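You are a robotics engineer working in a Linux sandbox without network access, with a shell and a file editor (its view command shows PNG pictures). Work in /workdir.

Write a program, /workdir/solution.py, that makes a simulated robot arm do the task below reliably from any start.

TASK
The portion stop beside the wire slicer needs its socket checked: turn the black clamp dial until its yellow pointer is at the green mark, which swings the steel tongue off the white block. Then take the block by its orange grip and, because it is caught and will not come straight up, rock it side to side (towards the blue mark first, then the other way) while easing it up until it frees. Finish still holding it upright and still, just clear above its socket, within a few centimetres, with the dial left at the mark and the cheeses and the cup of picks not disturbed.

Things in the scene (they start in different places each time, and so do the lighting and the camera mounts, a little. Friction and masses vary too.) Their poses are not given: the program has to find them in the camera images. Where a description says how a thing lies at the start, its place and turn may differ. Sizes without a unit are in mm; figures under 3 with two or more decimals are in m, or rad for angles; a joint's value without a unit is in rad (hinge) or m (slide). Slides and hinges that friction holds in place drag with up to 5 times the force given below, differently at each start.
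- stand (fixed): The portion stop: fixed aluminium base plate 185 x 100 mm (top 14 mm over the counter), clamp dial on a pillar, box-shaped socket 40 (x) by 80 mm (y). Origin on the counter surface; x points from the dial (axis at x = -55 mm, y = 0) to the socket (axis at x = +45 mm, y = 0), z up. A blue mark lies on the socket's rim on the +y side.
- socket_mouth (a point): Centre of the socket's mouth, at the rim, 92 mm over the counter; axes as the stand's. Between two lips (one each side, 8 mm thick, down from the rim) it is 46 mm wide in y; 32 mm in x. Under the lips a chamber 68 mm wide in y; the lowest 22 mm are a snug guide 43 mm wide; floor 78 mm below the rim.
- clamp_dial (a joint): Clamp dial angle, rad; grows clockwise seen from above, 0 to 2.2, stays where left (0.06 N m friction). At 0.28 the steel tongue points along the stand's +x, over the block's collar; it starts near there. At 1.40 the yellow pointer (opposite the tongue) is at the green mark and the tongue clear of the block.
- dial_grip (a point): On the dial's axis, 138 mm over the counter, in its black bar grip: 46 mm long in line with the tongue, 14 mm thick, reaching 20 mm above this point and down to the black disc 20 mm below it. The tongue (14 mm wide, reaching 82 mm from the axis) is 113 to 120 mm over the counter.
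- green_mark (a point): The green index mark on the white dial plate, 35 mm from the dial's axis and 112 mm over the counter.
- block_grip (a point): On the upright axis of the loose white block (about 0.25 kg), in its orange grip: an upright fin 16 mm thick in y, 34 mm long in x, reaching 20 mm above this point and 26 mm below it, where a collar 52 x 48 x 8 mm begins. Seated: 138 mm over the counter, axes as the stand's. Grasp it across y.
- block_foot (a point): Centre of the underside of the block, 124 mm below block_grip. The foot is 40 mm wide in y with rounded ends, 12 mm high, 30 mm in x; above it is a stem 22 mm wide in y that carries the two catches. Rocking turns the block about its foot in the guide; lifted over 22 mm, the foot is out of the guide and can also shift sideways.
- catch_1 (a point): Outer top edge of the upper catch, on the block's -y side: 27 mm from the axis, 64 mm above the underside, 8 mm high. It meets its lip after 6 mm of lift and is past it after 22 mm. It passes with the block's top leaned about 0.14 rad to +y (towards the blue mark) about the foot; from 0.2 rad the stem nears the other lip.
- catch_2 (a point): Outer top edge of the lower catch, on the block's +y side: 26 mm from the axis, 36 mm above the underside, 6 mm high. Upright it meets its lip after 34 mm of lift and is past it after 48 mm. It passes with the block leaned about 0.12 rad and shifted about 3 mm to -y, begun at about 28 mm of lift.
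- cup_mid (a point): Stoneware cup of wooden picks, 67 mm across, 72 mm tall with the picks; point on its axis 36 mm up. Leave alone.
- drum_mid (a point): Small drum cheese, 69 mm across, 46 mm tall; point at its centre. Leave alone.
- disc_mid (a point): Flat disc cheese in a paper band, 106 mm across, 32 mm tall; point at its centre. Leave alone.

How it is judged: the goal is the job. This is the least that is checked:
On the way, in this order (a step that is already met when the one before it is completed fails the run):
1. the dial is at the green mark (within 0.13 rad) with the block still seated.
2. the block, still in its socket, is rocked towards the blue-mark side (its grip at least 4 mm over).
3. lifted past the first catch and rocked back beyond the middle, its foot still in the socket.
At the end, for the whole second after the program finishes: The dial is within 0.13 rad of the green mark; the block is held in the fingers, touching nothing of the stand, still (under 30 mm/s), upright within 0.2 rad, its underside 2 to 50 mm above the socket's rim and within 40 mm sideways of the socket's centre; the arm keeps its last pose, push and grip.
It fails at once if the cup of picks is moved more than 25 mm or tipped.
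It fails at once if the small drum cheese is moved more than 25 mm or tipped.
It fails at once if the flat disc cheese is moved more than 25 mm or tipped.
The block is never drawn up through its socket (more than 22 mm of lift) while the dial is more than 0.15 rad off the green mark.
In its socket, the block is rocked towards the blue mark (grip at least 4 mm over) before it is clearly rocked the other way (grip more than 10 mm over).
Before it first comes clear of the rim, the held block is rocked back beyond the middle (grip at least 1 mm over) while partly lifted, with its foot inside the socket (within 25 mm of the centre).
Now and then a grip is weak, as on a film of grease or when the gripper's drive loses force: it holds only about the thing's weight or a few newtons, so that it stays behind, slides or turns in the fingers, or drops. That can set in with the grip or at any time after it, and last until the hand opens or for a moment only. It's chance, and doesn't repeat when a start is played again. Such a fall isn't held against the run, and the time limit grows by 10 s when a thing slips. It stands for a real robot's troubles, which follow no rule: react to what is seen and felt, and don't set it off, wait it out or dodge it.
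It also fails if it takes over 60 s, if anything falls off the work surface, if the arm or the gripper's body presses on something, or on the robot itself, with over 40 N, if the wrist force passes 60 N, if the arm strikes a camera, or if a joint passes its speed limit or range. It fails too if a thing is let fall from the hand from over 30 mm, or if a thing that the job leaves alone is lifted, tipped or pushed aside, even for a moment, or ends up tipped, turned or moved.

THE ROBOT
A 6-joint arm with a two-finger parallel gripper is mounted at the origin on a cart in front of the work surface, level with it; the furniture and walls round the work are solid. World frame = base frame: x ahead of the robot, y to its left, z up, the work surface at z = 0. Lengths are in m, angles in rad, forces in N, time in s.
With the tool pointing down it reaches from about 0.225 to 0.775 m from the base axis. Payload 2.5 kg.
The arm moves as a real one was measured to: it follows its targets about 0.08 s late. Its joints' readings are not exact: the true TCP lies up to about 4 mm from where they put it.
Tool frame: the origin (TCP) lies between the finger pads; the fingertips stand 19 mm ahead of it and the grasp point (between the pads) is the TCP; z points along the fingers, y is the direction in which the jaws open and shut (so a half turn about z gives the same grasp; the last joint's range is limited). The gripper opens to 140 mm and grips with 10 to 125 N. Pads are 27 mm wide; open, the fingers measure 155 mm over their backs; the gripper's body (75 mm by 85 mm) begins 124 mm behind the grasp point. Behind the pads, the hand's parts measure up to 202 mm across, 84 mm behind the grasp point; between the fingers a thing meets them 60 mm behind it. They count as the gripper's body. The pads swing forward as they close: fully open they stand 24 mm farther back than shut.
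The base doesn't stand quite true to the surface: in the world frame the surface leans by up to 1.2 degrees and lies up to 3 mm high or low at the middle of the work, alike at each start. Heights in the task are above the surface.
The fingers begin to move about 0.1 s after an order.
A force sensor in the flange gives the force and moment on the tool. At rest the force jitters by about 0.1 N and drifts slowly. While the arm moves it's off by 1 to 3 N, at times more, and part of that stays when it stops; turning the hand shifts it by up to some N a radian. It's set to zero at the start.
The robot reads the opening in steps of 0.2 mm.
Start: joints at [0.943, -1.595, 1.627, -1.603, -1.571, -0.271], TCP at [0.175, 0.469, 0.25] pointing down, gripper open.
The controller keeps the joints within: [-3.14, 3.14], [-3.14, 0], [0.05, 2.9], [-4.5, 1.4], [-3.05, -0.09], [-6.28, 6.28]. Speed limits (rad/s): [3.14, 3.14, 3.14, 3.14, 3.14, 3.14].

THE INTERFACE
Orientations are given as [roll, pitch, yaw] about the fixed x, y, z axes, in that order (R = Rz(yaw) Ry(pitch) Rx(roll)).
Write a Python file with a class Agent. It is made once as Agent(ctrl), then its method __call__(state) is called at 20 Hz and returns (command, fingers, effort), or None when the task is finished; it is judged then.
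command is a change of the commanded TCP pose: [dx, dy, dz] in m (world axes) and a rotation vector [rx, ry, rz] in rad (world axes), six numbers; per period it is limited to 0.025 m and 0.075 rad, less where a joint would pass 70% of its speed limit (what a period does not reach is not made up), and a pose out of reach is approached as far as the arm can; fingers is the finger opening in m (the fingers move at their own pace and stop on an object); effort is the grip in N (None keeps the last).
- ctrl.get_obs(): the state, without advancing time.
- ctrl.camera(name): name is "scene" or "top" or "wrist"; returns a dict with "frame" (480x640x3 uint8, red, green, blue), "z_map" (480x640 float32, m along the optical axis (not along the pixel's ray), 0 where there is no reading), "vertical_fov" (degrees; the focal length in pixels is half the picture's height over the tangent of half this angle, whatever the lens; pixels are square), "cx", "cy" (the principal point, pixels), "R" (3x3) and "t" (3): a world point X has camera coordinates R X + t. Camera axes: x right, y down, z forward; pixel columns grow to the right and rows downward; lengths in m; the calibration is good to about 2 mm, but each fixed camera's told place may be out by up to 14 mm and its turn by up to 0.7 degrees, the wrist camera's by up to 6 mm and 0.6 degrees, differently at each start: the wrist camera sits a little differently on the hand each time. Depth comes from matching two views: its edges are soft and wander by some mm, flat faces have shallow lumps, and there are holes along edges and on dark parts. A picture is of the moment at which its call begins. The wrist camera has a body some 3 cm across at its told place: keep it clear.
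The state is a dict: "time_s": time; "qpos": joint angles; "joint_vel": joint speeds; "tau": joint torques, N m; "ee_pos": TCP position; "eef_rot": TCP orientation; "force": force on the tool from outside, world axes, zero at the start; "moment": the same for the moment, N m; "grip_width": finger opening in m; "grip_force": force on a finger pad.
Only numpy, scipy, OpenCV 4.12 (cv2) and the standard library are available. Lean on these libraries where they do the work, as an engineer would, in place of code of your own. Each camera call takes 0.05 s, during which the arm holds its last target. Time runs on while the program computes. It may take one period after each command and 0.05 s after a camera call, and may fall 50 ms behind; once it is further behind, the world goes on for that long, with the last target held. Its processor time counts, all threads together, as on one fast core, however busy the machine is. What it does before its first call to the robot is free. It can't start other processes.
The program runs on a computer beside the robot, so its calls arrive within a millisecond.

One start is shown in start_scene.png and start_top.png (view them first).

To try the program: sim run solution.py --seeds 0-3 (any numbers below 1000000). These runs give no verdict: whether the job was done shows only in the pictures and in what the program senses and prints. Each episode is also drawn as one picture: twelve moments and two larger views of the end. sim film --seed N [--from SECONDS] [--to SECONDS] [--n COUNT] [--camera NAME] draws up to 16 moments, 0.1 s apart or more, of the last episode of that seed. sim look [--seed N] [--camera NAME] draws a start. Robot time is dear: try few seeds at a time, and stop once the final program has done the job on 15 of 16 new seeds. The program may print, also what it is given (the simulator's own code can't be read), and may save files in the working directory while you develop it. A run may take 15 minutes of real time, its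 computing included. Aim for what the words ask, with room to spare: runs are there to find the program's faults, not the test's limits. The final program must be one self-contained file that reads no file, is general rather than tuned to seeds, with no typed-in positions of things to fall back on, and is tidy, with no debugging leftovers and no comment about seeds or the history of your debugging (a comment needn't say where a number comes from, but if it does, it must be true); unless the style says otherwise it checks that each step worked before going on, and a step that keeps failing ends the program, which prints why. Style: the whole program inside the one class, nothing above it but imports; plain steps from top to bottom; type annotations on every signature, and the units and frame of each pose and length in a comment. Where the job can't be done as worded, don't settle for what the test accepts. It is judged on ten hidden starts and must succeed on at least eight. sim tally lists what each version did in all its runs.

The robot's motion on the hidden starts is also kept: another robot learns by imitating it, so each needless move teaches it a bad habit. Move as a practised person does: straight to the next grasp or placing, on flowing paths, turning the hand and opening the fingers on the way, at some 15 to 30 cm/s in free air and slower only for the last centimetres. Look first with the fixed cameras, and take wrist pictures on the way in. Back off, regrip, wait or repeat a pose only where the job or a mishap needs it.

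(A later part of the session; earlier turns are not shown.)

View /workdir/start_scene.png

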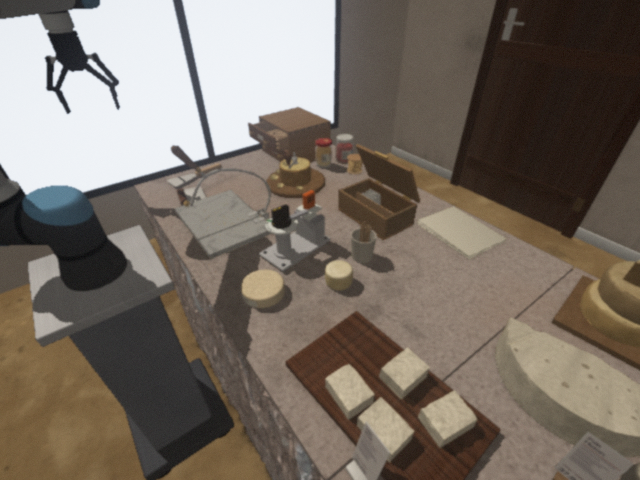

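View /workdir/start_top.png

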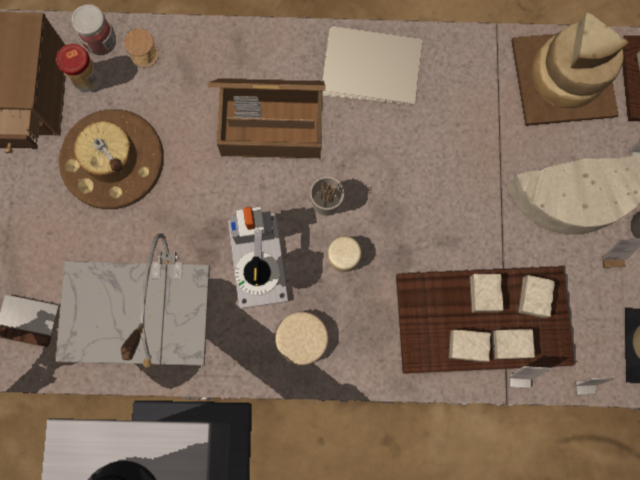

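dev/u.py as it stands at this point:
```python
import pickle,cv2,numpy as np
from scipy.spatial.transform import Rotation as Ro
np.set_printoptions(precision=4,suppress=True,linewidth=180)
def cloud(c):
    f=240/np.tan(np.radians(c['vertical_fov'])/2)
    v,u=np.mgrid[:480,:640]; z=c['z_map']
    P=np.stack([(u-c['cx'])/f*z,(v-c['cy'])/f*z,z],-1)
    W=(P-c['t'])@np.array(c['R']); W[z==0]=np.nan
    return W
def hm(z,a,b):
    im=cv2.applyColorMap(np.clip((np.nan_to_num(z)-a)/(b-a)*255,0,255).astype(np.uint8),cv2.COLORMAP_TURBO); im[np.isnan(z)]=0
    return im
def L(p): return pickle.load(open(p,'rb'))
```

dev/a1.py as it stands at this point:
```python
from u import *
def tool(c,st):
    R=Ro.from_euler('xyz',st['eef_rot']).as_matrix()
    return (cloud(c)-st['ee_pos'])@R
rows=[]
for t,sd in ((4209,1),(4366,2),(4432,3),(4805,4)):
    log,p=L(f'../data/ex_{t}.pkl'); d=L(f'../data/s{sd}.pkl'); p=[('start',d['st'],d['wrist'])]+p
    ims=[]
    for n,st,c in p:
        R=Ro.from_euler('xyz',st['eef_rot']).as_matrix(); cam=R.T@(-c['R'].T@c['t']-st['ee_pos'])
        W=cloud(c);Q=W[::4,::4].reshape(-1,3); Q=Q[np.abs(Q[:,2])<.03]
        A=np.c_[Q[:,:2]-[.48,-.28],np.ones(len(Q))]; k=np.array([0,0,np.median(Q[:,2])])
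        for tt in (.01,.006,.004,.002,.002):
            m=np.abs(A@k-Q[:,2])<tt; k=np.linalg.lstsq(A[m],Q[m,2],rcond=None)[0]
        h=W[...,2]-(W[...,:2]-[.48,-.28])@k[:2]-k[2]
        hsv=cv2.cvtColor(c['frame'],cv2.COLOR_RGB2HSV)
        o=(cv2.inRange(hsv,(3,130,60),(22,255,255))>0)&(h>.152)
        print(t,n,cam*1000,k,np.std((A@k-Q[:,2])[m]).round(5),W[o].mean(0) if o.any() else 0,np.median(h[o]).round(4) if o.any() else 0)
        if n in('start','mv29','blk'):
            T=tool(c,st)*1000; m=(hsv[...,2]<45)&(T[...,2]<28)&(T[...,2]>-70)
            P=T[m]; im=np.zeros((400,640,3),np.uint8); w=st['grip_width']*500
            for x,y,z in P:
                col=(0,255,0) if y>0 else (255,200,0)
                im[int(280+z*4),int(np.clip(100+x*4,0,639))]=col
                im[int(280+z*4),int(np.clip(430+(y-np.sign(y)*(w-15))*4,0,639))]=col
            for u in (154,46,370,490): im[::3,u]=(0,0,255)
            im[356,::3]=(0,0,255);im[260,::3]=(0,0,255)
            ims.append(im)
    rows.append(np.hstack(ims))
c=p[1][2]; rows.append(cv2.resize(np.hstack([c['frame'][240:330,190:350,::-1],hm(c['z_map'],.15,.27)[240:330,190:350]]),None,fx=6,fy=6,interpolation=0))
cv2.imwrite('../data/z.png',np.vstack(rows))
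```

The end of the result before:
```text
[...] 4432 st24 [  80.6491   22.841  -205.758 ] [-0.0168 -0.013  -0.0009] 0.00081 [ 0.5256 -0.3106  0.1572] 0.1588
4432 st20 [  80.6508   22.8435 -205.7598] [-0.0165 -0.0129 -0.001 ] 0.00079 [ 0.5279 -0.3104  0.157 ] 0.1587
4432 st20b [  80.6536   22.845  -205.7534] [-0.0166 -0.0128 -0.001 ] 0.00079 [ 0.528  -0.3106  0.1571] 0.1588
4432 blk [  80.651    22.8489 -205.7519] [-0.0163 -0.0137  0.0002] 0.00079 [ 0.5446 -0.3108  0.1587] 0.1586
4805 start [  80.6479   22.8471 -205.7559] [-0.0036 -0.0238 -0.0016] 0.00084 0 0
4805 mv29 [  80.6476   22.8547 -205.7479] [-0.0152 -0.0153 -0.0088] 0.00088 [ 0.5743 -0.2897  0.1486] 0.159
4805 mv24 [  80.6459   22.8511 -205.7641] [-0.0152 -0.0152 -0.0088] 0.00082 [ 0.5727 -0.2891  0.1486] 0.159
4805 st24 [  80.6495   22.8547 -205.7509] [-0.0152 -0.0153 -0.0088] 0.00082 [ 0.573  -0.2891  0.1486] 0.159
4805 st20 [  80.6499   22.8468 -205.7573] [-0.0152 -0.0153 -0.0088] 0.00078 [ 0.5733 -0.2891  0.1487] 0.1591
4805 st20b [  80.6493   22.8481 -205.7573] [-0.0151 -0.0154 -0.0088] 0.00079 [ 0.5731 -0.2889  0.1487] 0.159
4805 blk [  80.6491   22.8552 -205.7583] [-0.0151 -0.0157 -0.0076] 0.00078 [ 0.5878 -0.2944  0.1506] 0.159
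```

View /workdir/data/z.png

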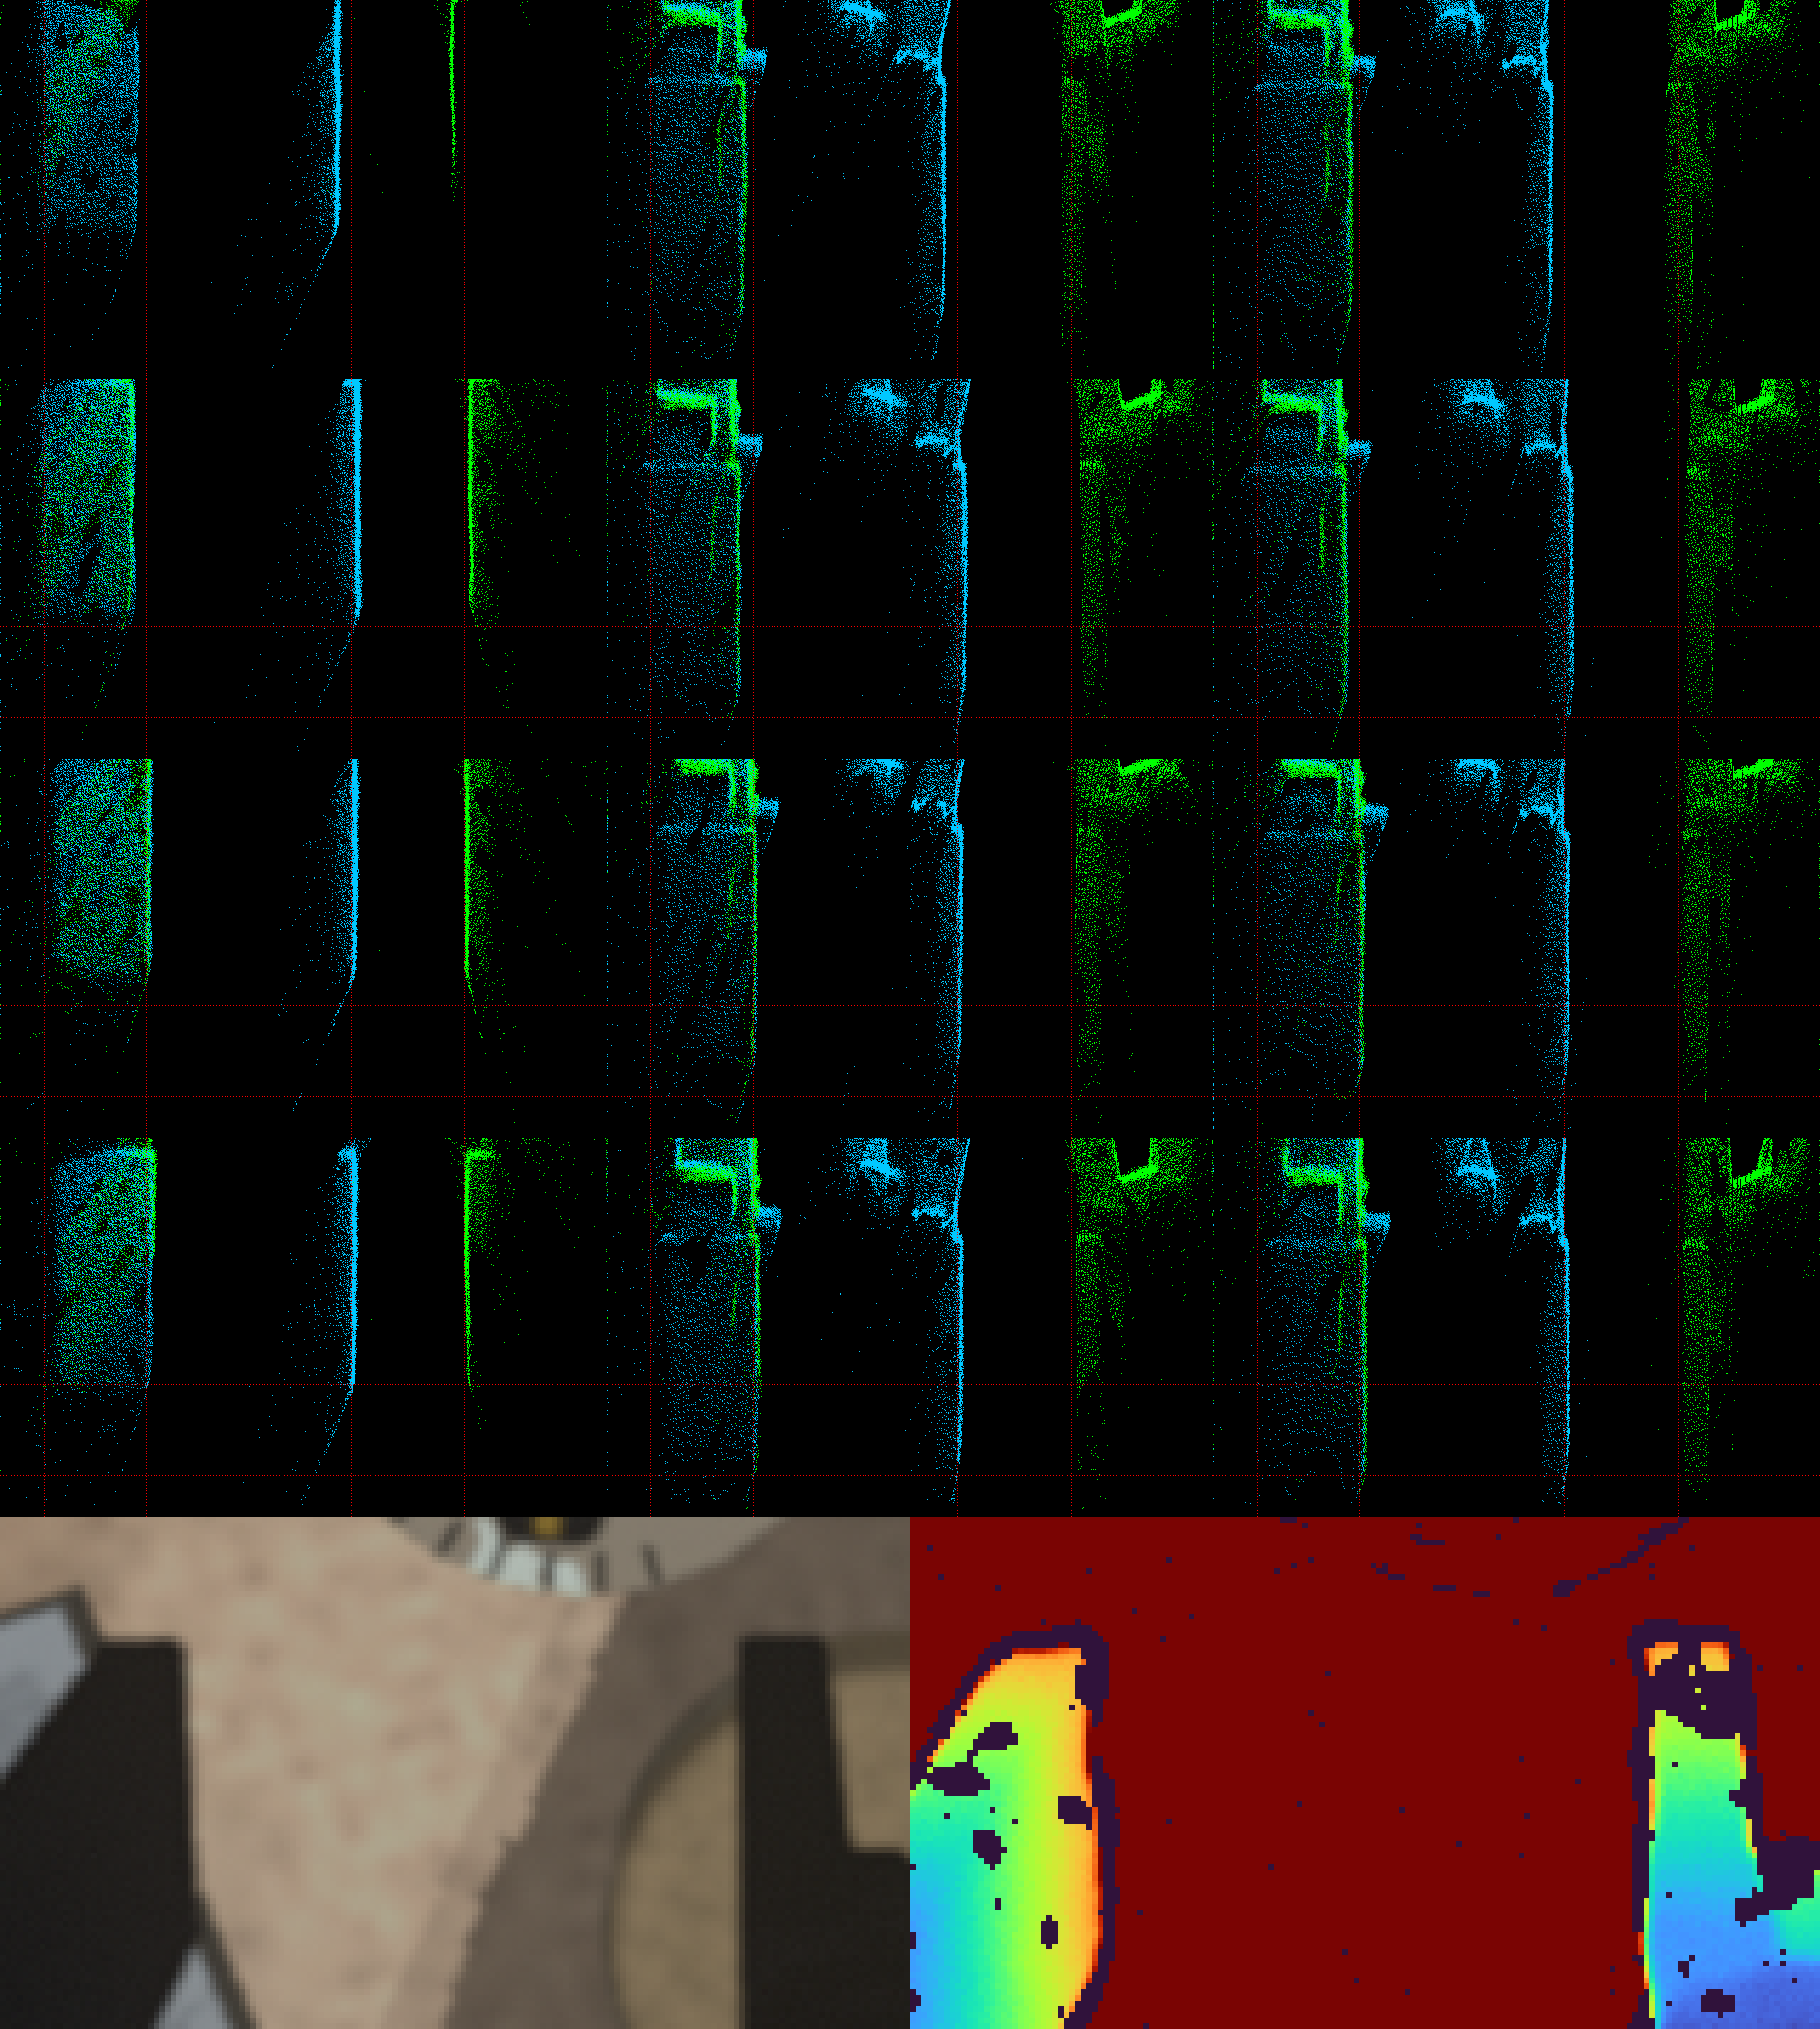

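```bash
cd /workdir/dev; cat > a2.py <<'E'
from u import *
def cal(c,st):
    R=Ro.from_euler('xyz',st['eef_rot']).as_matrix(); T=(cloud(c)-st['ee_pos'])@R
    cam=R.T@(-c['R'].T@c['t']-st['ee_pos'])
    f=240/np.tan(np.radians(c['vertical_fov'])/2); v,u=np.mgrid[:480,:640]
    ray=np.stack([(u-c['cx'])/f,(v-c['cy'])/f,np.ones_like(u)],-1)@c['R']@R
    V=c['frame'].max(2); w=st['grip_width']/2; tip=-.005 if w>.06 else .018
    out=[]
    for s in (-1,1):
        m=(np.abs(T[...,1]-s*w)<.015)&(np.abs(T[...,0])<.025)&(T[...,2]<tip-.008)&(T[...,2]>tip-.045)
        P=T[m]; y=np.median(P[:,1]) ; y2=s*np.percentile(s*P[:,1],20)
        x=np.median(P[s*(P[:,1]-y2)>.002,0]); x2=np.percentile(P[:,0],90)
        Q=cam+ray*((x2-cam[0])/ray[...,:1])
        mm=(V<np.median(V[m])+25)&(np.abs(s*(Q[...,1]-y2)-.003)<.002)&(np.abs(Q[...,2]-tip)<.015)
        out+=[x,x2,y-s*w,y2-s*w,Q[mm][:,2].max(),np.median(V[m])/1000]
    return (np.array(out)*1000).round(1)
for t,sd in ((4209,1),(4366,2),(4432,3),(4805,4),(0,0),(0,5)):
    d=L(f'../data/s{sd}.pkl'); print(sd,'start',cal(d['wrist'],d['st']))
    if t:
        log,p=L(f'../data/ex_{t}.pkl'); print(sd,'45mm ',cal(p[0][2],p[0][1]))
E
python3 a2.py
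cat > clr.py <<'E'
import numpy as np,cv2
from scipy.interpolate import PchipInterpolator as P
def box(p,c,h):
    q=np.abs(p-c)-h; return np.linalg.norm(np.maximum(q,0),axis=-1)+np.minimum(q.max(-1),0)
def seg(a,b): return np.linspace(a,b,150)
half=np.vstack([seg((21.5,0),(21.5,22)),seg((21.5,22),(34,22)),seg((34,22),(34,70)),seg((34,70),(23,70)),seg((23,70),(23,78)),seg((23,78),(40,78))])
S=np.vstack([half,half*[-1,1]])
def clr(L,th,s):
    c,n=np.cos(th),np.sin(th); d=S-[s,6+L]; p=np.c_[d[:,0]*c-d[:,1]*n,d[:,0]*n+d[:,1]*c+6]
    return np.array([(box(p,[0,6],[14,0])-6).min(),L-14*abs(n),box(p,[0,50],[11,40]).min(),box(p,[-19,60],[8,4]).min(),box(p,[18,33],[8,3]).min(),box(p,[0,94],[24,4]).min()])
K=np.array([[0,0,0,0],[.4,2.2,.065,0],[.8,5,.13,0],[1.3,20,.14,0],[1.9,28,0,-1.5],[2.4,32,-.12,-3],[2.9,46,-.12,-3],[3.5,60,0,0],[4.1,90,0,0],[4.5,97,0,0]])
f=P(K[:,0],K[:,1:]);print('t L th s | foot floor stem c1 c2 collar')
for t in np.arange(0,4.51,.15): print(round(t,2),f(t).round(3),clr(*f(t)).round(1))
E
python3 -c "
import numpy as np;np.set_printoptions(suppress=True);exec(open('clr.py').read())"
```

```text
1 start [10.8 10.6 -3.6 -3.2 -8.2 18.  11.5 11.7 -3.  -3.4 -9.2 53. ]
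1 45mm  [10.6 10.8 -3.7 -3.4 14.2 17.  10.5 11.7  0.8 -1.3 32.2 39. ]
2 start [ 9.6  9.7  1.7  2.1 -5.5 15.   9.4  9.5  1.8  1.5 -8.  17. ]
2 45mm  [ 9.8 10.   1.7  2.1 13.8 15.   9.3  9.9  5.7  3.6 12.3 16. ]
3 start [ 14.2  14.2   1.    1.4 -11.2  20.   14.   14.1   0.9   0.6 -11.3  21. ]
3 45mm  [14.  14.3  0.4  0.9 10.3 21.  13.5 14.3  4.9  2.6 10.1 21. ]
4 start [14.4 14.5  0.8  1.2 -4.2 17.  15.2 15.4  0.9  0.5 -4.8 43. ]
4 45mm  [14.4 14.5  0.8  1.1 19.1 31.  15.  15.5  4.5  2.1 17.4 34. ]
0 start [ 10.2  10.2   2.    2.4 -10.7  18.   10.6  10.8   2.7   2.4 -10.4  19. ]
5 start [18.6 18.6  2.5  2.9 -4.9 18.  17.9 18.   2.2  1.9 -6.3 18. ]
t L th s | foot floor stem c1 c2 collar
0.0 [0. 0. 0.] [ 1.5  0.  10.5  6.   8.  12. ]
0.15 [0.758 0.024 0.   ] [ 1.5  0.4 10.1  4.6  7.3 12.1]
0.3 [1.599 0.049 0.   ] [ 1.5  0.9  8.5  3.2  6.6 12.3]
0.45 [2.495 0.074 0.   ] [ 1.5  1.5  6.8  1.7  5.9 12.5]
0.6 [3.353 0.104 0.   ] [ 1.6  1.9  4.8  2.2  5.  12.4]
0.75 [4.489 0.127 0.   ] [ 1.6  2.7  3.3  3.3  4.4 12.8]
0.9 [6.971 0.133 0.   ] [ 1.6  5.1  3.1  3.4  4.2 15. ]
1.05 [12.026  0.137  0.   ] [ 1.6 10.1  3.6  3.1  4.1 20. ]
1.2 [17.422  0.14   0.   ] [ 1.6 15.5  4.2  3.2  4.1 25.3]
1.35 [20.904  0.138 -0.019] [ 2.2 19.   4.8  3.8  4.1 28.8]
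1.5 [23.293  0.114 -0.267] [ 3.7 21.7  6.6  4.4  5.  32. ]
1.65 [25.281  0.073 -0.703] [ 5.7 24.3  9.2  5.   6.6 35.3]
1.8 [26.978  0.027 -1.199] [ 7.  26.6 11.8  5.6  7.7 38.3]
1.95 [28.458 -0.013 -1.653] [ 7.6 28.3  9.8  6.1  5.2 40.1]
2.1 [29.525 -0.059 -2.225] [ 7.8 28.7  7.2  5.8  3.2 40. ]
2.25 [30.534 -0.102 -2.762] [ 8.  29.1  4.9  5.5  3.1 39.7]
2.4 [32.   -0.12 -3.  ] [ 9.  30.3  4.1  6.4  3.6 40.5]
2.55 [35.135 -0.12  -3.   ] [11.1 33.5  4.4  9.5  3.3 43.7]
2.7 [39.832 -0.12  -3.   ] [11.1 38.2  5.  14.2  3.1 48.4]
2.85 [44.63 -0.12 -3.  ] [11.1 43.   5.6 19.   3.1 53.2]
3.0 [48.368 -0.111 -2.778] [11.3 46.8  6.5 23.1  4.  57.2]
3.15 [51.504 -0.075 -1.872] [ 9.3 50.5  8.5 27.3  5.4 61.5]
3.3 [54.677 -0.031 -0.778] [ 6.8 54.2 10.7 31.8  7.4 65.9]
3.45 [58.485 -0.002 -0.059] [ 4.5 58.5 11.9 36.4 10.5 70.4]
3.6 [64.083  0.     0.   ] [ 3.  64.1 12.  42.1 16.1 76.1]
3.75 [72.465  0.     0.   ] [ 3.  72.5 12.8 50.5 24.5 84.5]
3.9 [81.404  0.     0.   ] [ 7.  81.4 18.  59.4 33.4 93.4]
4.05 [88.476  0.     0.   ] [ 12.8  88.5  23.7  66.5  40.5 100.5]
4.2 [92.422  0.     0.   ] [ 16.3  92.4  27.2  70.4  44.4 104.4]
4.35 [95.405  0.     0.   ] [ 19.1  95.4  29.9  73.4  47.4 107.4]
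4.5 [97.  0.  0.] [ 20.6  97.   31.4  75.   49.  109. ]
```

```bash
cd /workdir; cat > solution.py <<'E'
from typing import Any, Generator

import cv2
import numpy as np
from scipy.interpolate import BPoly, PchipInterpolator
from scipy.optimize import least_squares
from scipy.spatial.transform import Rotation, Slerp


class Agent:
    """Turns the clamp dial to its mark, then rocks the block out of its socket."""

    PERIOD = 0.05
    DIAL_X, SOCKET_X = -0.055, 0.045
    FLOOR_Z, RIM_Z, GRIP_Z, TOP_Z = 0.014, 0.092, 0.138, 0.158
    TONGUE_AT_MARK = 0.28 - 1.40
    DOWN = np.diag([1.0, -1.0, -1.0, 1.0])
    OPEN = 0.045
    ROCKING = np.array([
        [0.0, 0.0000, 0.000, 0.0000],
        [0.4, 0.0020, 0.065, 0.0000],
        [0.8, 0.0050, 0.130, 0.0000],
        [1.3, 0.0200, 0.140, 0.0000],
        [1.9, 0.0275, 0.000, -0.0015],
        [2.4, 0.0315, -0.120, -0.0033],
        [2.9, 0.0460, -0.120, -0.0035],
        [3.5, 0.0600, 0.000, 0.0000],
        [4.1, 0.0900, 0.000, 0.0000],
        [4.5, 0.0960, 0.000, 0.0000],
    ])

    def __init__(self, ctrl: Any) -> None:
        self.ctrl = ctrl
        self.rng = np.random.default_rng(0)
        self.rocking = PchipInterpolator(self.ROCKING[:, 0], self.ROCKING[:, 1:])
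        self.state = ctrl.get_obs()
        self.target = self.tool_pose(self.state)
        self.speed = 0.0
        self.fingers, self.effort = self.OPEN, 20.0
        self.camera_error = np.zeros(3)
        self.force_zero = np.zeros(3)
        self.stand = np.eye(4)
        self.steps = self.job()

    def __call__(self, state: dict) -> tuple | None:
        self.state = state
        try:
            return next(self.steps, None)
        except RuntimeError as reason:
            print(f"Stopped: {reason}")
            return None

    def job(self) -> Generator:
        obstacles = self.find_stand_from_above()
        self.calibrate_wrist_camera()
        yield from self.fly_to_stand(obstacles)
        tongue = self.measure_stand()
        yield from self.set_dial(tongue)
        yield from self.free_block()

    def fly_to_stand(self, obstacles: np.ndarray) -> Generator:
        goal = self.stand @ self.pose([self.DIAL_X, 0, self.TOP_Z + 0.11]) @ self.DOWN
        start, end = self.target[:3, 3], goal[:3, 3]
        for height in np.arange(end[2] + 0.04, 0.60, 0.02):
            via = [np.r_[(0.6 * start + 0.4 * end)[:2], height], np.r_[end[:2], height]]
            path = self.curve([start, *via, end])[::4, None]
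            near = np.linalg.norm(path[..., :2] - obstacles[:, :2], axis=-1) < 0.09
            if not np.any(near & (path[..., 2] < obstacles[:, 2] + 0.06)):
                break
        yield from self.glide(goal, via, 0.29, end_speed=0.15)

    def set_dial(self, tongue: float) -> Generator:
        for _ in range(4):
            grasp = self.dial_grasp(tongue)
            yield from self.descend(grasp)
            yield from self.grip(0.014, 40.0)
            for _ in range(2):
                yield from self.turn(self.TONGUE_AT_MARK - tongue)
                tongue = self.tongue_angle(self.look()[0])
                print('tongue', tongue)
                if abs(tongue - self.TONGUE_AT_MARK) < 0.05:
                    yield from self.release()
                    return
            yield from self.release()
        raise RuntimeError("the dial would not turn to the green mark")

    def dial_grasp(self, tongue: float) -> np.ndarray:
        return self.stand @ self.pose([self.DIAL_X, 0, self.GRIP_Z + 0.008], [0, 0, tongue]) @ self.DOWN

    def turn(self, angle: float) -> Generator:
        count = int((0.25 + abs(angle)) / self.PERIOD)
        for part in np.diff(self.ease(np.linspace(0, 1, count + 1))):
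            goal = self.target @ self.pose(turn=[0, 0, -angle * part])
            goal[:3, 3] += self.give_way(5.0)
            yield self.command(goal)
        yield from self.settle()

    def free_block(self) -> Generator:
        over = self.stand @ self.pose([self.SOCKET_X, 0, self.TOP_Z + 0.025]) @ self.DOWN
        up = self.stand[:3, 2]
        yield from self.glide(over, [self.target[:3, 3] + 0.06 * up, over[:3, 3] + 0.035 * up], 0.18, end_speed=0.08)
        block = self.measure_block()
        print('block', block[:3, 3], block[:3, 2])
        grasp = self.stand @ self.pose(block[:3, 3] + [0, 0, 0.002]) @ self.DOWN
        yield from self.descend(grasp)
        yield from self.grip(0.016, 50.0)
        base = self.target @ self.DOWN @ self.pose([0, 0, -0.120])
        for i, t in enumerate(np.arange(0, 4.51, self.PERIOD)):
            lift, lean, shift = self.rocking(t)
            base[:3, 3] += self.give_way(2.5)
            if i % 8 == 0:
                self.collar_in_hand()
            yield self.command(base @ self.pose([0, shift, lift], [-lean, 0, 0]) @ self.pose([0, 0, 0.120]) @ self.DOWN)
        yield from self.settle()
        self.collar_in_hand()

    def collar_in_hand(self) -> None:
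        points, hsv, tool = self.look()
        centre, normal = self.collar_plane(points, hsv, tool)
        print(round(self.state['time_s'], 2), 'hand', round((tool[:3, 3] - centre) @ normal * 1000, 1), (normal @ tool[:3, :3]).round(3))

    # ---- seeing

    def picture(self, name: str, frame: np.ndarray) -> tuple[np.ndarray, np.ndarray]:
        shot = self.ctrl.camera(name)
        depth = np.where(shot["z_map"] > 0, shot["z_map"], np.float32(np.nan))
        rows, cols = depth.shape
        focal = rows / 2 / np.tan(np.radians(shot["vertical_fov"]) / 2)
        right = np.float32((np.arange(cols) - shot["cx"]) / focal)
        down = np.float32((np.arange(rows) - shot["cy"]) / focal)[:, None]
        view = np.eye(4)
        view[:3, :3], view[:3, 3] = shot["R"], shot["t"]
        points = cv2.transform(cv2.merge([right * depth, down * depth, depth]), np.linalg.inv(view @ frame)[:3])
        return points, cv2.cvtColor(shot["frame"], cv2.COLOR_RGB2HSV)

    def look(self) -> tuple[np.ndarray, np.ndarray, np.ndarray]:
        tool = self.tool_pose(self.ctrl.get_obs())
        points, hsv = self.picture("wrist", self.pose(tool[:3, :3] @ self.camera_error) @ self.stand)
        return points, hsv, np.linalg.inv(self.stand) @ tool

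    def find_stand_from_above(self) -> np.ndarray:
        points, hsv = self.picture("top", np.eye(4))
        origin, up = self.fit_plane(points[np.abs(points[..., 2]) < 0.05], 0.004)
        height = points @ up - origin @ up
        tall = (height > 0.10) & (height < 0.175)
        fins = self.blobs(points, tall & self.orange(hsv), 30)
        dials = self.blobs(points, tall & (hsv[..., 2] < 70), 120)
        pairs = [(abs(np.linalg.norm((f - d)[:2]) - 0.1), d, f) for d in dials for f in fins]
        misfit, dial, fin = min(pairs, key=lambda pair: pair[0], default=(np.inf, None, None))
        if misfit > 0.02:
            raise RuntimeError("the top camera does not show the dial and the orange grip")
        self.stand = self.stand_pose(dial, fin, origin, up)
        return points[::2, ::2][height[::2, ::2] > 0.17]

    def calibrate_wrist_camera(self) -> None:
        points, _ = self.picture("wrist", self.target)
        points = points[(np.abs(points[..., 0]) < 0.025) & (np.abs(points[..., 2] + 0.02) < 0.03)]
        errors = []
        for side in (-1, 1):
            finger = points - [0.0135, side * self.state["grip_width"] / 2, -0.005]
            finger = finger[np.abs(finger[:, 1]) < 0.015]
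            across = np.median(finger[:, 1])
            pad = finger[np.abs(finger[:, 1] - across) < 0.0007]
            errors.append([np.percentile(finger[:, 0], 90), across, np.percentile(pad[:, 2], 99)])
        print('cal', np.round(np.array(errors) * 1000, 1).tolist())
        self.camera_error = np.mean(errors, axis=0)

    def measure_stand(self) -> float:
        points, hsv, _ = self.look()
        origin, up = self.fit_plane(points[::4, ::4][np.abs(points[::4, ::4, 2]) < 0.035], 0.002)
        height = points @ up - origin @ up
        x, y = points[..., 0], points[..., 1]
        fin = points[self.orange(hsv) & (np.abs(height - self.TOP_Z) < 0.005) & (np.hypot(x - self.SOCKET_X, y) < 0.06)]
        plate = (np.abs(height - 0.135) < 0.03) & (np.hypot(x - self.DIAL_X, y) < 0.08)
        plate = cv2.morphologyEx(np.uint8(plate), cv2.MORPH_CLOSE, np.ones((5, 5)))
        outlines, _ = cv2.findContours(plate, cv2.RETR_EXTERNAL, cv2.CHAIN_APPROX_NONE)
        if len(fin) < 200 or not outlines:
            raise RuntimeError("the wrist camera does not show the dial and the orange grip")
        cols, rows = max(outlines, key=cv2.contourArea)[:, 0].T
        rim = points[rows, cols][np.abs(height[rows, cols] - 0.110) < 0.005]
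        guess = [*(fin.mean(axis=0)[:2] - [0.1, 0]), 0.042]
        circle = least_squares(lambda c: np.linalg.norm(rim[:, :2] - c[:2], axis=1) - c[2], guess, loss="cauchy", f_scale=0.001).x
        refined = self.stand_pose(np.r_[circle[:2], np.median(rim[:, 2])], fin.mean(axis=0), origin, up)
        self.stand = self.stand @ refined
        points = cv2.transform(points, np.linalg.inv(refined)[:3])
        g = points[(cv2.inRange(hsv, (45, 70, 30), (85, 255, 255)) > 0) & (np.abs(height - .112) < .004)].mean(0)
        print('circle', circle, 'fin', np.linalg.inv(refined) @ np.r_[fin.mean(0), 1], 'green', np.arctan2(-g[1], -g[0] + self.DIAL_X), 'tongue', self.tongue_angle(points))
        return self.tongue_angle(points)

    def tongue_angle(self, points: np.ndarray) -> float:
        level = points[np.abs(points[..., 2] - 0.1205) < 0.004][:, :2] - [self.DIAL_X, 0]
        tongue = level[np.abs(np.linalg.norm(level, axis=1) - 0.060) < 0.011]
        if len(tongue) < 100:
            raise RuntimeError("the wrist camera does not show the dial's tongue")
        return float(np.median(np.arctan2(tongue[:, 1], tongue[:, 0])))

    def collar_plane(self, points: np.ndarray, hsv: np.ndarray, tool: np.ndarray) -> tuple[np.ndarray, np.ndarray]:
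        near = (np.abs(points[..., 0] - self.SOCKET_X) < 0.045) & (np.abs(points[..., 1]) < 0.07) & (points[..., 2] > self.RIM_Z + 0.008)
        white = points[near & ~self.orange(hsv) & (hsv[..., 2] > 50)]
        white = white[(white - tool[:3, 3]) @ tool[:3, 2] > 0.018]
        return self.fit_plane(white, 0.0015)

    def measure_block(self) -> np.ndarray:
        points, hsv, tool = self.look()
        centre, normal = self.collar_plane(points, hsv, tool)
        fin = points[self.orange(hsv)]
        top = fin[(np.abs((fin - centre) @ normal - 0.046) < 0.004) & (np.linalg.norm(fin - centre, axis=1) < 0.07)]
        block = self.pose(top.mean(axis=0) - 0.020 * normal, np.cross([0, 0, 1], normal))
        return block

    def stand_pose(self, dial: np.ndarray, fin: np.ndarray, origin: np.ndarray, up: np.ndarray) -> np.ndarray:
        left = np.cross(up, fin - dial)
        left /= np.linalg.norm(left)
        stand = self.pose(dial - ((dial - origin) @ up) * up)
        stand[:3, :3] = np.c_[np.cross(left, up), left, up]
        return stand @ self.pose([-self.DIAL_X, 0, 0])

    def fit_plane(self, points: np.ndarray, tolerance: float) -> tuple[np.ndarray, np.ndarray]:
        if len(points) < 100:
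            raise RuntimeError("too few depth readings")
        points = np.float64(points[::len(points) // 1500 + 1])
        a, b, c = points[self.rng.integers(len(points), size=(3, 100))]
        normals = np.cross(b - a, c - a) + [0, 0, 1e-12]
        normals /= np.linalg.norm(normals, axis=1, keepdims=True)
        fits = np.abs(points @ normals.T - np.sum(a * normals, axis=1)) < tolerance
        inliers = fits[:, fits.sum(axis=0).argmax()]
        for _ in range(3):
            centre = points[inliers].mean(axis=0)
            normal = np.linalg.svd(points[inliers] - centre, full_matrices=False)[2][2]
            inliers = np.abs((points - centre) @ normal) < tolerance
        return centre, normal * np.sign(normal[2])

    @staticmethod
    def orange(hsv: np.ndarray) -> np.ndarray:
        return cv2.inRange(hsv, (2, 130, 50), (22, 255, 255)) > 0

    @staticmethod
    def blobs(points: np.ndarray, mask: np.ndarray, least: int) -> list[np.ndarray]:
        count, labels, stats, _ = cv2.connectedComponentsWithStats(np.uint8(mask))
        points, labels = points[mask], labels[mask]
        return [points[labels == i].mean(axis=0) for i in range(1, count) if stats[i, cv2.CC_STAT_AREA] >= least]

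    # ---- moving

    def command(self, goal: np.ndarray) -> tuple:
        turn = Rotation.from_matrix(goal[:3, :3] @ self.target[:3, :3].T).as_rotvec()
        change = np.r_[goal[:3, 3] - self.target[:3, 3], turn]
        self.target = goal
        return change, self.fingers, self.effort

    def glide(self, goal: np.ndarray, via: list[np.ndarray], top_speed: float, end_speed: float = 0.0) -> Generator:
        path = self.curve([self.target[:3, 3], *via, goal[:3, 3]])
        along = np.r_[0, np.cumsum(np.linalg.norm(np.diff(path, axis=0), axis=1) + 1e-9)]
        ends = Rotation.from_matrix([self.target[:3, :3], goal[:3, :3]])
        turning = Slerp([0, 1], ends)
        length = max(along[-1], 1.1 * top_speed * (ends[1] * ends[0].inv()).magnitude())
        done = 0.0
        while done < 1:
            self.speed = min(top_speed, self.speed + 0.7 * self.PERIOD, np.sqrt(end_speed**2 + 0.6 * length * (1 - done)))
            done = min(1.0, done + self.speed * self.PERIOD / length)
            place = [np.interp(done * along[-1], along, axis) for axis in path.T]
            yield self.command(self.pose(place, turning(self.ease(done)).as_rotvec()))
        self.speed = end_speed

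    def descend(self, grasp: np.ndarray) -> Generator:
        back = (self.target[:3, 3] - grasp[:3, 3]) @ grasp[:3, 2] * grasp[:3, 2]
        yield from self.glide(grasp, [self.target[:3, 3] - 0.25 * back, grasp[:3, 3] + 0.6 * back, grasp[:3, 3] + 0.3 * back], 0.16)

    def settle(self) -> Generator:
        for _ in range(3):
            yield self.command(self.target)

    def grip(self, thickness: float, effort: float) -> Generator:
        self.fingers, self.effort = 0.0, 15.0
        yield from self.settle()
        self.force_zero = self.state["force"].copy()
        firm = 0
        for _ in range(30):
            yield self.command(self.pose(self.give_way(2.0)) @ self.target)
            if self.state["grip_width"] < thickness + 0.003:
                self.effort = effort
                firm += 1
            if firm > 5:
                break

    def release(self) -> Generator:
        self.fingers = self.OPEN
        for _ in range(20):
            yield self.command(self.target)
            if self.state["grip_width"] > 0.024:
                break

    def give_way(self, slack: float) -> np.ndarray:
        push = (self.state["force"] - self.force_zero) * [1, 1, 0]
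        size = np.linalg.norm(push)
        return push / max(size, 1e-6) * np.clip(2e-5 * (size - slack), 0, 0.0006)

    @staticmethod
    def curve(controls: list[np.ndarray]) -> np.ndarray:
        return BPoly(np.array(controls)[:, None], [0, 1])(np.linspace(0, 1, 161))

    @staticmethod
    def ease(share: Any) -> Any:
        return np.clip(share * share * (3 - 2 * share), 0, 1)

    @staticmethod
    def pose(place: Any = (0, 0, 0), turn: Any = (0, 0, 0)) -> np.ndarray:
        matrix = np.eye(4)
        matrix[:3, :3], matrix[:3, 3] = Rotation.from_rotvec(turn).as_matrix(), place
        return matrix

    def tool_pose(self, state: dict) -> np.ndarray:
        return self.pose(state["ee_pos"], Rotation.from_euler("xyz", state["eef_rot"]).as_rotvec())
E
cat > dev/wrap.txt <<'E'


import pickle as _pk
_Base = Agent
class _C:
    def __init__(s, c): s.c = c; s.pics = []
    def get_obs(s): return s.c.get_obs()
    def camera(s, n):
        st = s.c.get_obs(); r = s.c.camera(n); s.pics.append((n, st, r)); return r
class Agent(_Base):
    def __init__(s, c):
        s._log = []; super().__init__(_C(c))
    def __call__(s, st):
        try:
            r = super().__call__(st)
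        except Exception:
            import traceback; print(traceback.format_exc()); r = None
        g = s.steps; names = []
        while g is not None and hasattr(g, 'gi_code'): names.append(g.gi_code.co_name); g = g.gi_yieldfrom
        if r is not None: r = s._fault(st, r, names)
        s._log.append((st, s.target.copy(), s.stand.copy(), s.force_zero.copy(), '/'.join(names[1:]), r))
        if r is None:
            tag = int(abs(s.ctrl.pics[0][2]['t'][0]) * 1e6)
            print('TAG', tag)
            _pk.dump((s._log, s.ctrl.pics), open('/workdir/data/r_%d.pkl' % tag, 'wb'))
        return r
    def _fault(s, st, r, names): return r
E
cat > dev/run.sh <<'E'
#!/bin/bash
# usage: run.sh seeds [extra file]
cd /workdir; cat solution.py dev/wrap.txt $2 > dev/logged.py
sim run dev/logged.py --seeds $1 > dev/out.txt; grep -v TAG dev/out.txt
awk '/^seed [0-9]+:/{s=$2;sub(":","",s)} /TAG/{print "mv data/r_"$2".pkl data/run"s".pkl"}' dev/out.txt | sh
E
cat > dev/show.py <<'E'
import sys; from u import *
log,p=L(f'/workdir/data/run{sys.argv[1]}.pkl'); a,b,k=float(sys.argv[2]),float(sys.argv[3]),int(sys.argv[4])
for st,T,S,z,n,r in log[::k]:
    if a<=st['time_s']<=b:
        R=S[:3,:3]; e=Ro.from_matrix(R.T@Ro.from_euler('xyz',st['eef_rot']).as_matrix()@np.diag([1,-1,-1])).as_rotvec()
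        f=lambda v,q:' '.join(q%x for x in v)
        print('%5.2f'%st['time_s'],f((st['ee_pos']-S[:3,3])@R*1000,'%6.1f'),'|',f(e,'%6.3f'),'| F',f((st['force']-z)@R,'%5.1f'),'| M',f(st['moment']@R,'%5.2f'),'| %4.1f %4.1f'%(st['grip_width']*1000,st['grip_force']),n)
E
chmod +x dev/run.sh; dev/run.sh 1-2; python3 dev/show.py 1 3.4 20 1
```

```text
seed 1: stopped at 11.62 s: the force at the wrist passed 60 N (11.62 s)
  peaks (forces smoothed over 0.04 s; joint_speed as a share of its limit): {'wrist_N': 60.39, 'joint_speed': 0.4}
  printed:
    cal [[-3.0, -3.6, -5.1], [-2.1, -3.0, -4.0]]
    circle [-0.05685321 -0.01834906  0.04066103] fin [0.04600934 0.         0.15915306 1.        ] green -1.1209322 tongue 0.1021567937111228
    tongue -1.0906806635820183
    block [ 0.04798674 -0.00093475  0.14098833] [0.00802805 0.00487575 0.99995589]
    9.15 hand 27.5 [ 0.007  0.002 -1.   ]
    9.6 hand 28.0 [ 0.01   0.004 -1.   ]
    10.05 hand 29.6 [ 0.008  0.005 -1.   ]
    10.5 hand 38.8 [ 0.006  0.012 -1.   ]
    10.95 hand 42.1 [ 0.005  0.007 -1.   ]
    11.4 hand 42.1 [ 0.008 -0.043 -0.999]
seed 2: ran (16.0 s)
  peaks (forces smoothed over 0.04 s; joint_speed as a share of its limit): {'wrist_N': 10.36, 'joint_speed': 0.4}
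  printed:
    cal [[-3.7, 1.6, -2.5], [-3.9, 2.1, -3.7]]
    circle [-0.06651612 -0.00619198  0.04068338] fin [ 4.57189614e-02 -4.33680869e-19  1.58554544e-01  1.00000000e+00] green -1.1104211 tongue 0.14094546059271867
    tongue -1.109447350129745
    block [0.04763527 0.00131261 0.13944882] [4.46579236e-04 5.04888069e-03 9.99987155e-01]
    9.35 hand 27.7 [ 0.006  0.006 -1.   ]
    9.8 hand 27.5 [ 0.015  0.006 -1.   ]
    10.25 hand 27.7 [ 0.011  0.002 -1.   ]
    10.7 hand 27.6 [ 0.011  0.002 -1.   ]
    11.15 hand 27.6 [ 0.006  0.007 -1.   ]
    11.6 hand 27.6 [ 0.006  0.006 -1.   ]
    12.05 hand 27.6 [ 0.012  0.006 -1.   ]
    12.5 hand 27.6 [ 0.011  0.003 -1.   ]
    12.95 hand 27.5 [ 0.018  0.007 -1.   ]
    13.4 hand 27.8 [ 0.     0.004 -1.   ]
    13.85 hand 27.5 [ 0.017  0.011 -1.   ]
    14.3 hand 27.7 [ 0.007  0.    -1.   ]
    14.65 hand 27.6 [ 0.007  0.008 -1.   ]
seed 1 drawn, picture: /workdir/pics/film_12_1.png
seed 2 drawn, picture: /workdir/pics/film_12_2.png
2 run
Traceback (most recent call last):
  File "/workdir/dev/show.py", line 2, in <module>
    log,p=L(f'/workdir/data/run{sys.argv[1]}.pkl'); a,b,k=float(sys.argv[2]),float(sys.argv[3]),int(sys.argv[4])
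          ~^^^^^^^^^^^^^^^^^^^^^^^^^^^^^^^^^^^^^^^
  File "/workdir/dev/u.py", line 13, in L
    def L(p): return pickle.load(open(p,'rb'))
                                 ~~~~^^^^^^^^
FileNotFoundError: [Errno 2] No such file or directory: '/workdir/data/run1.pkl'
```

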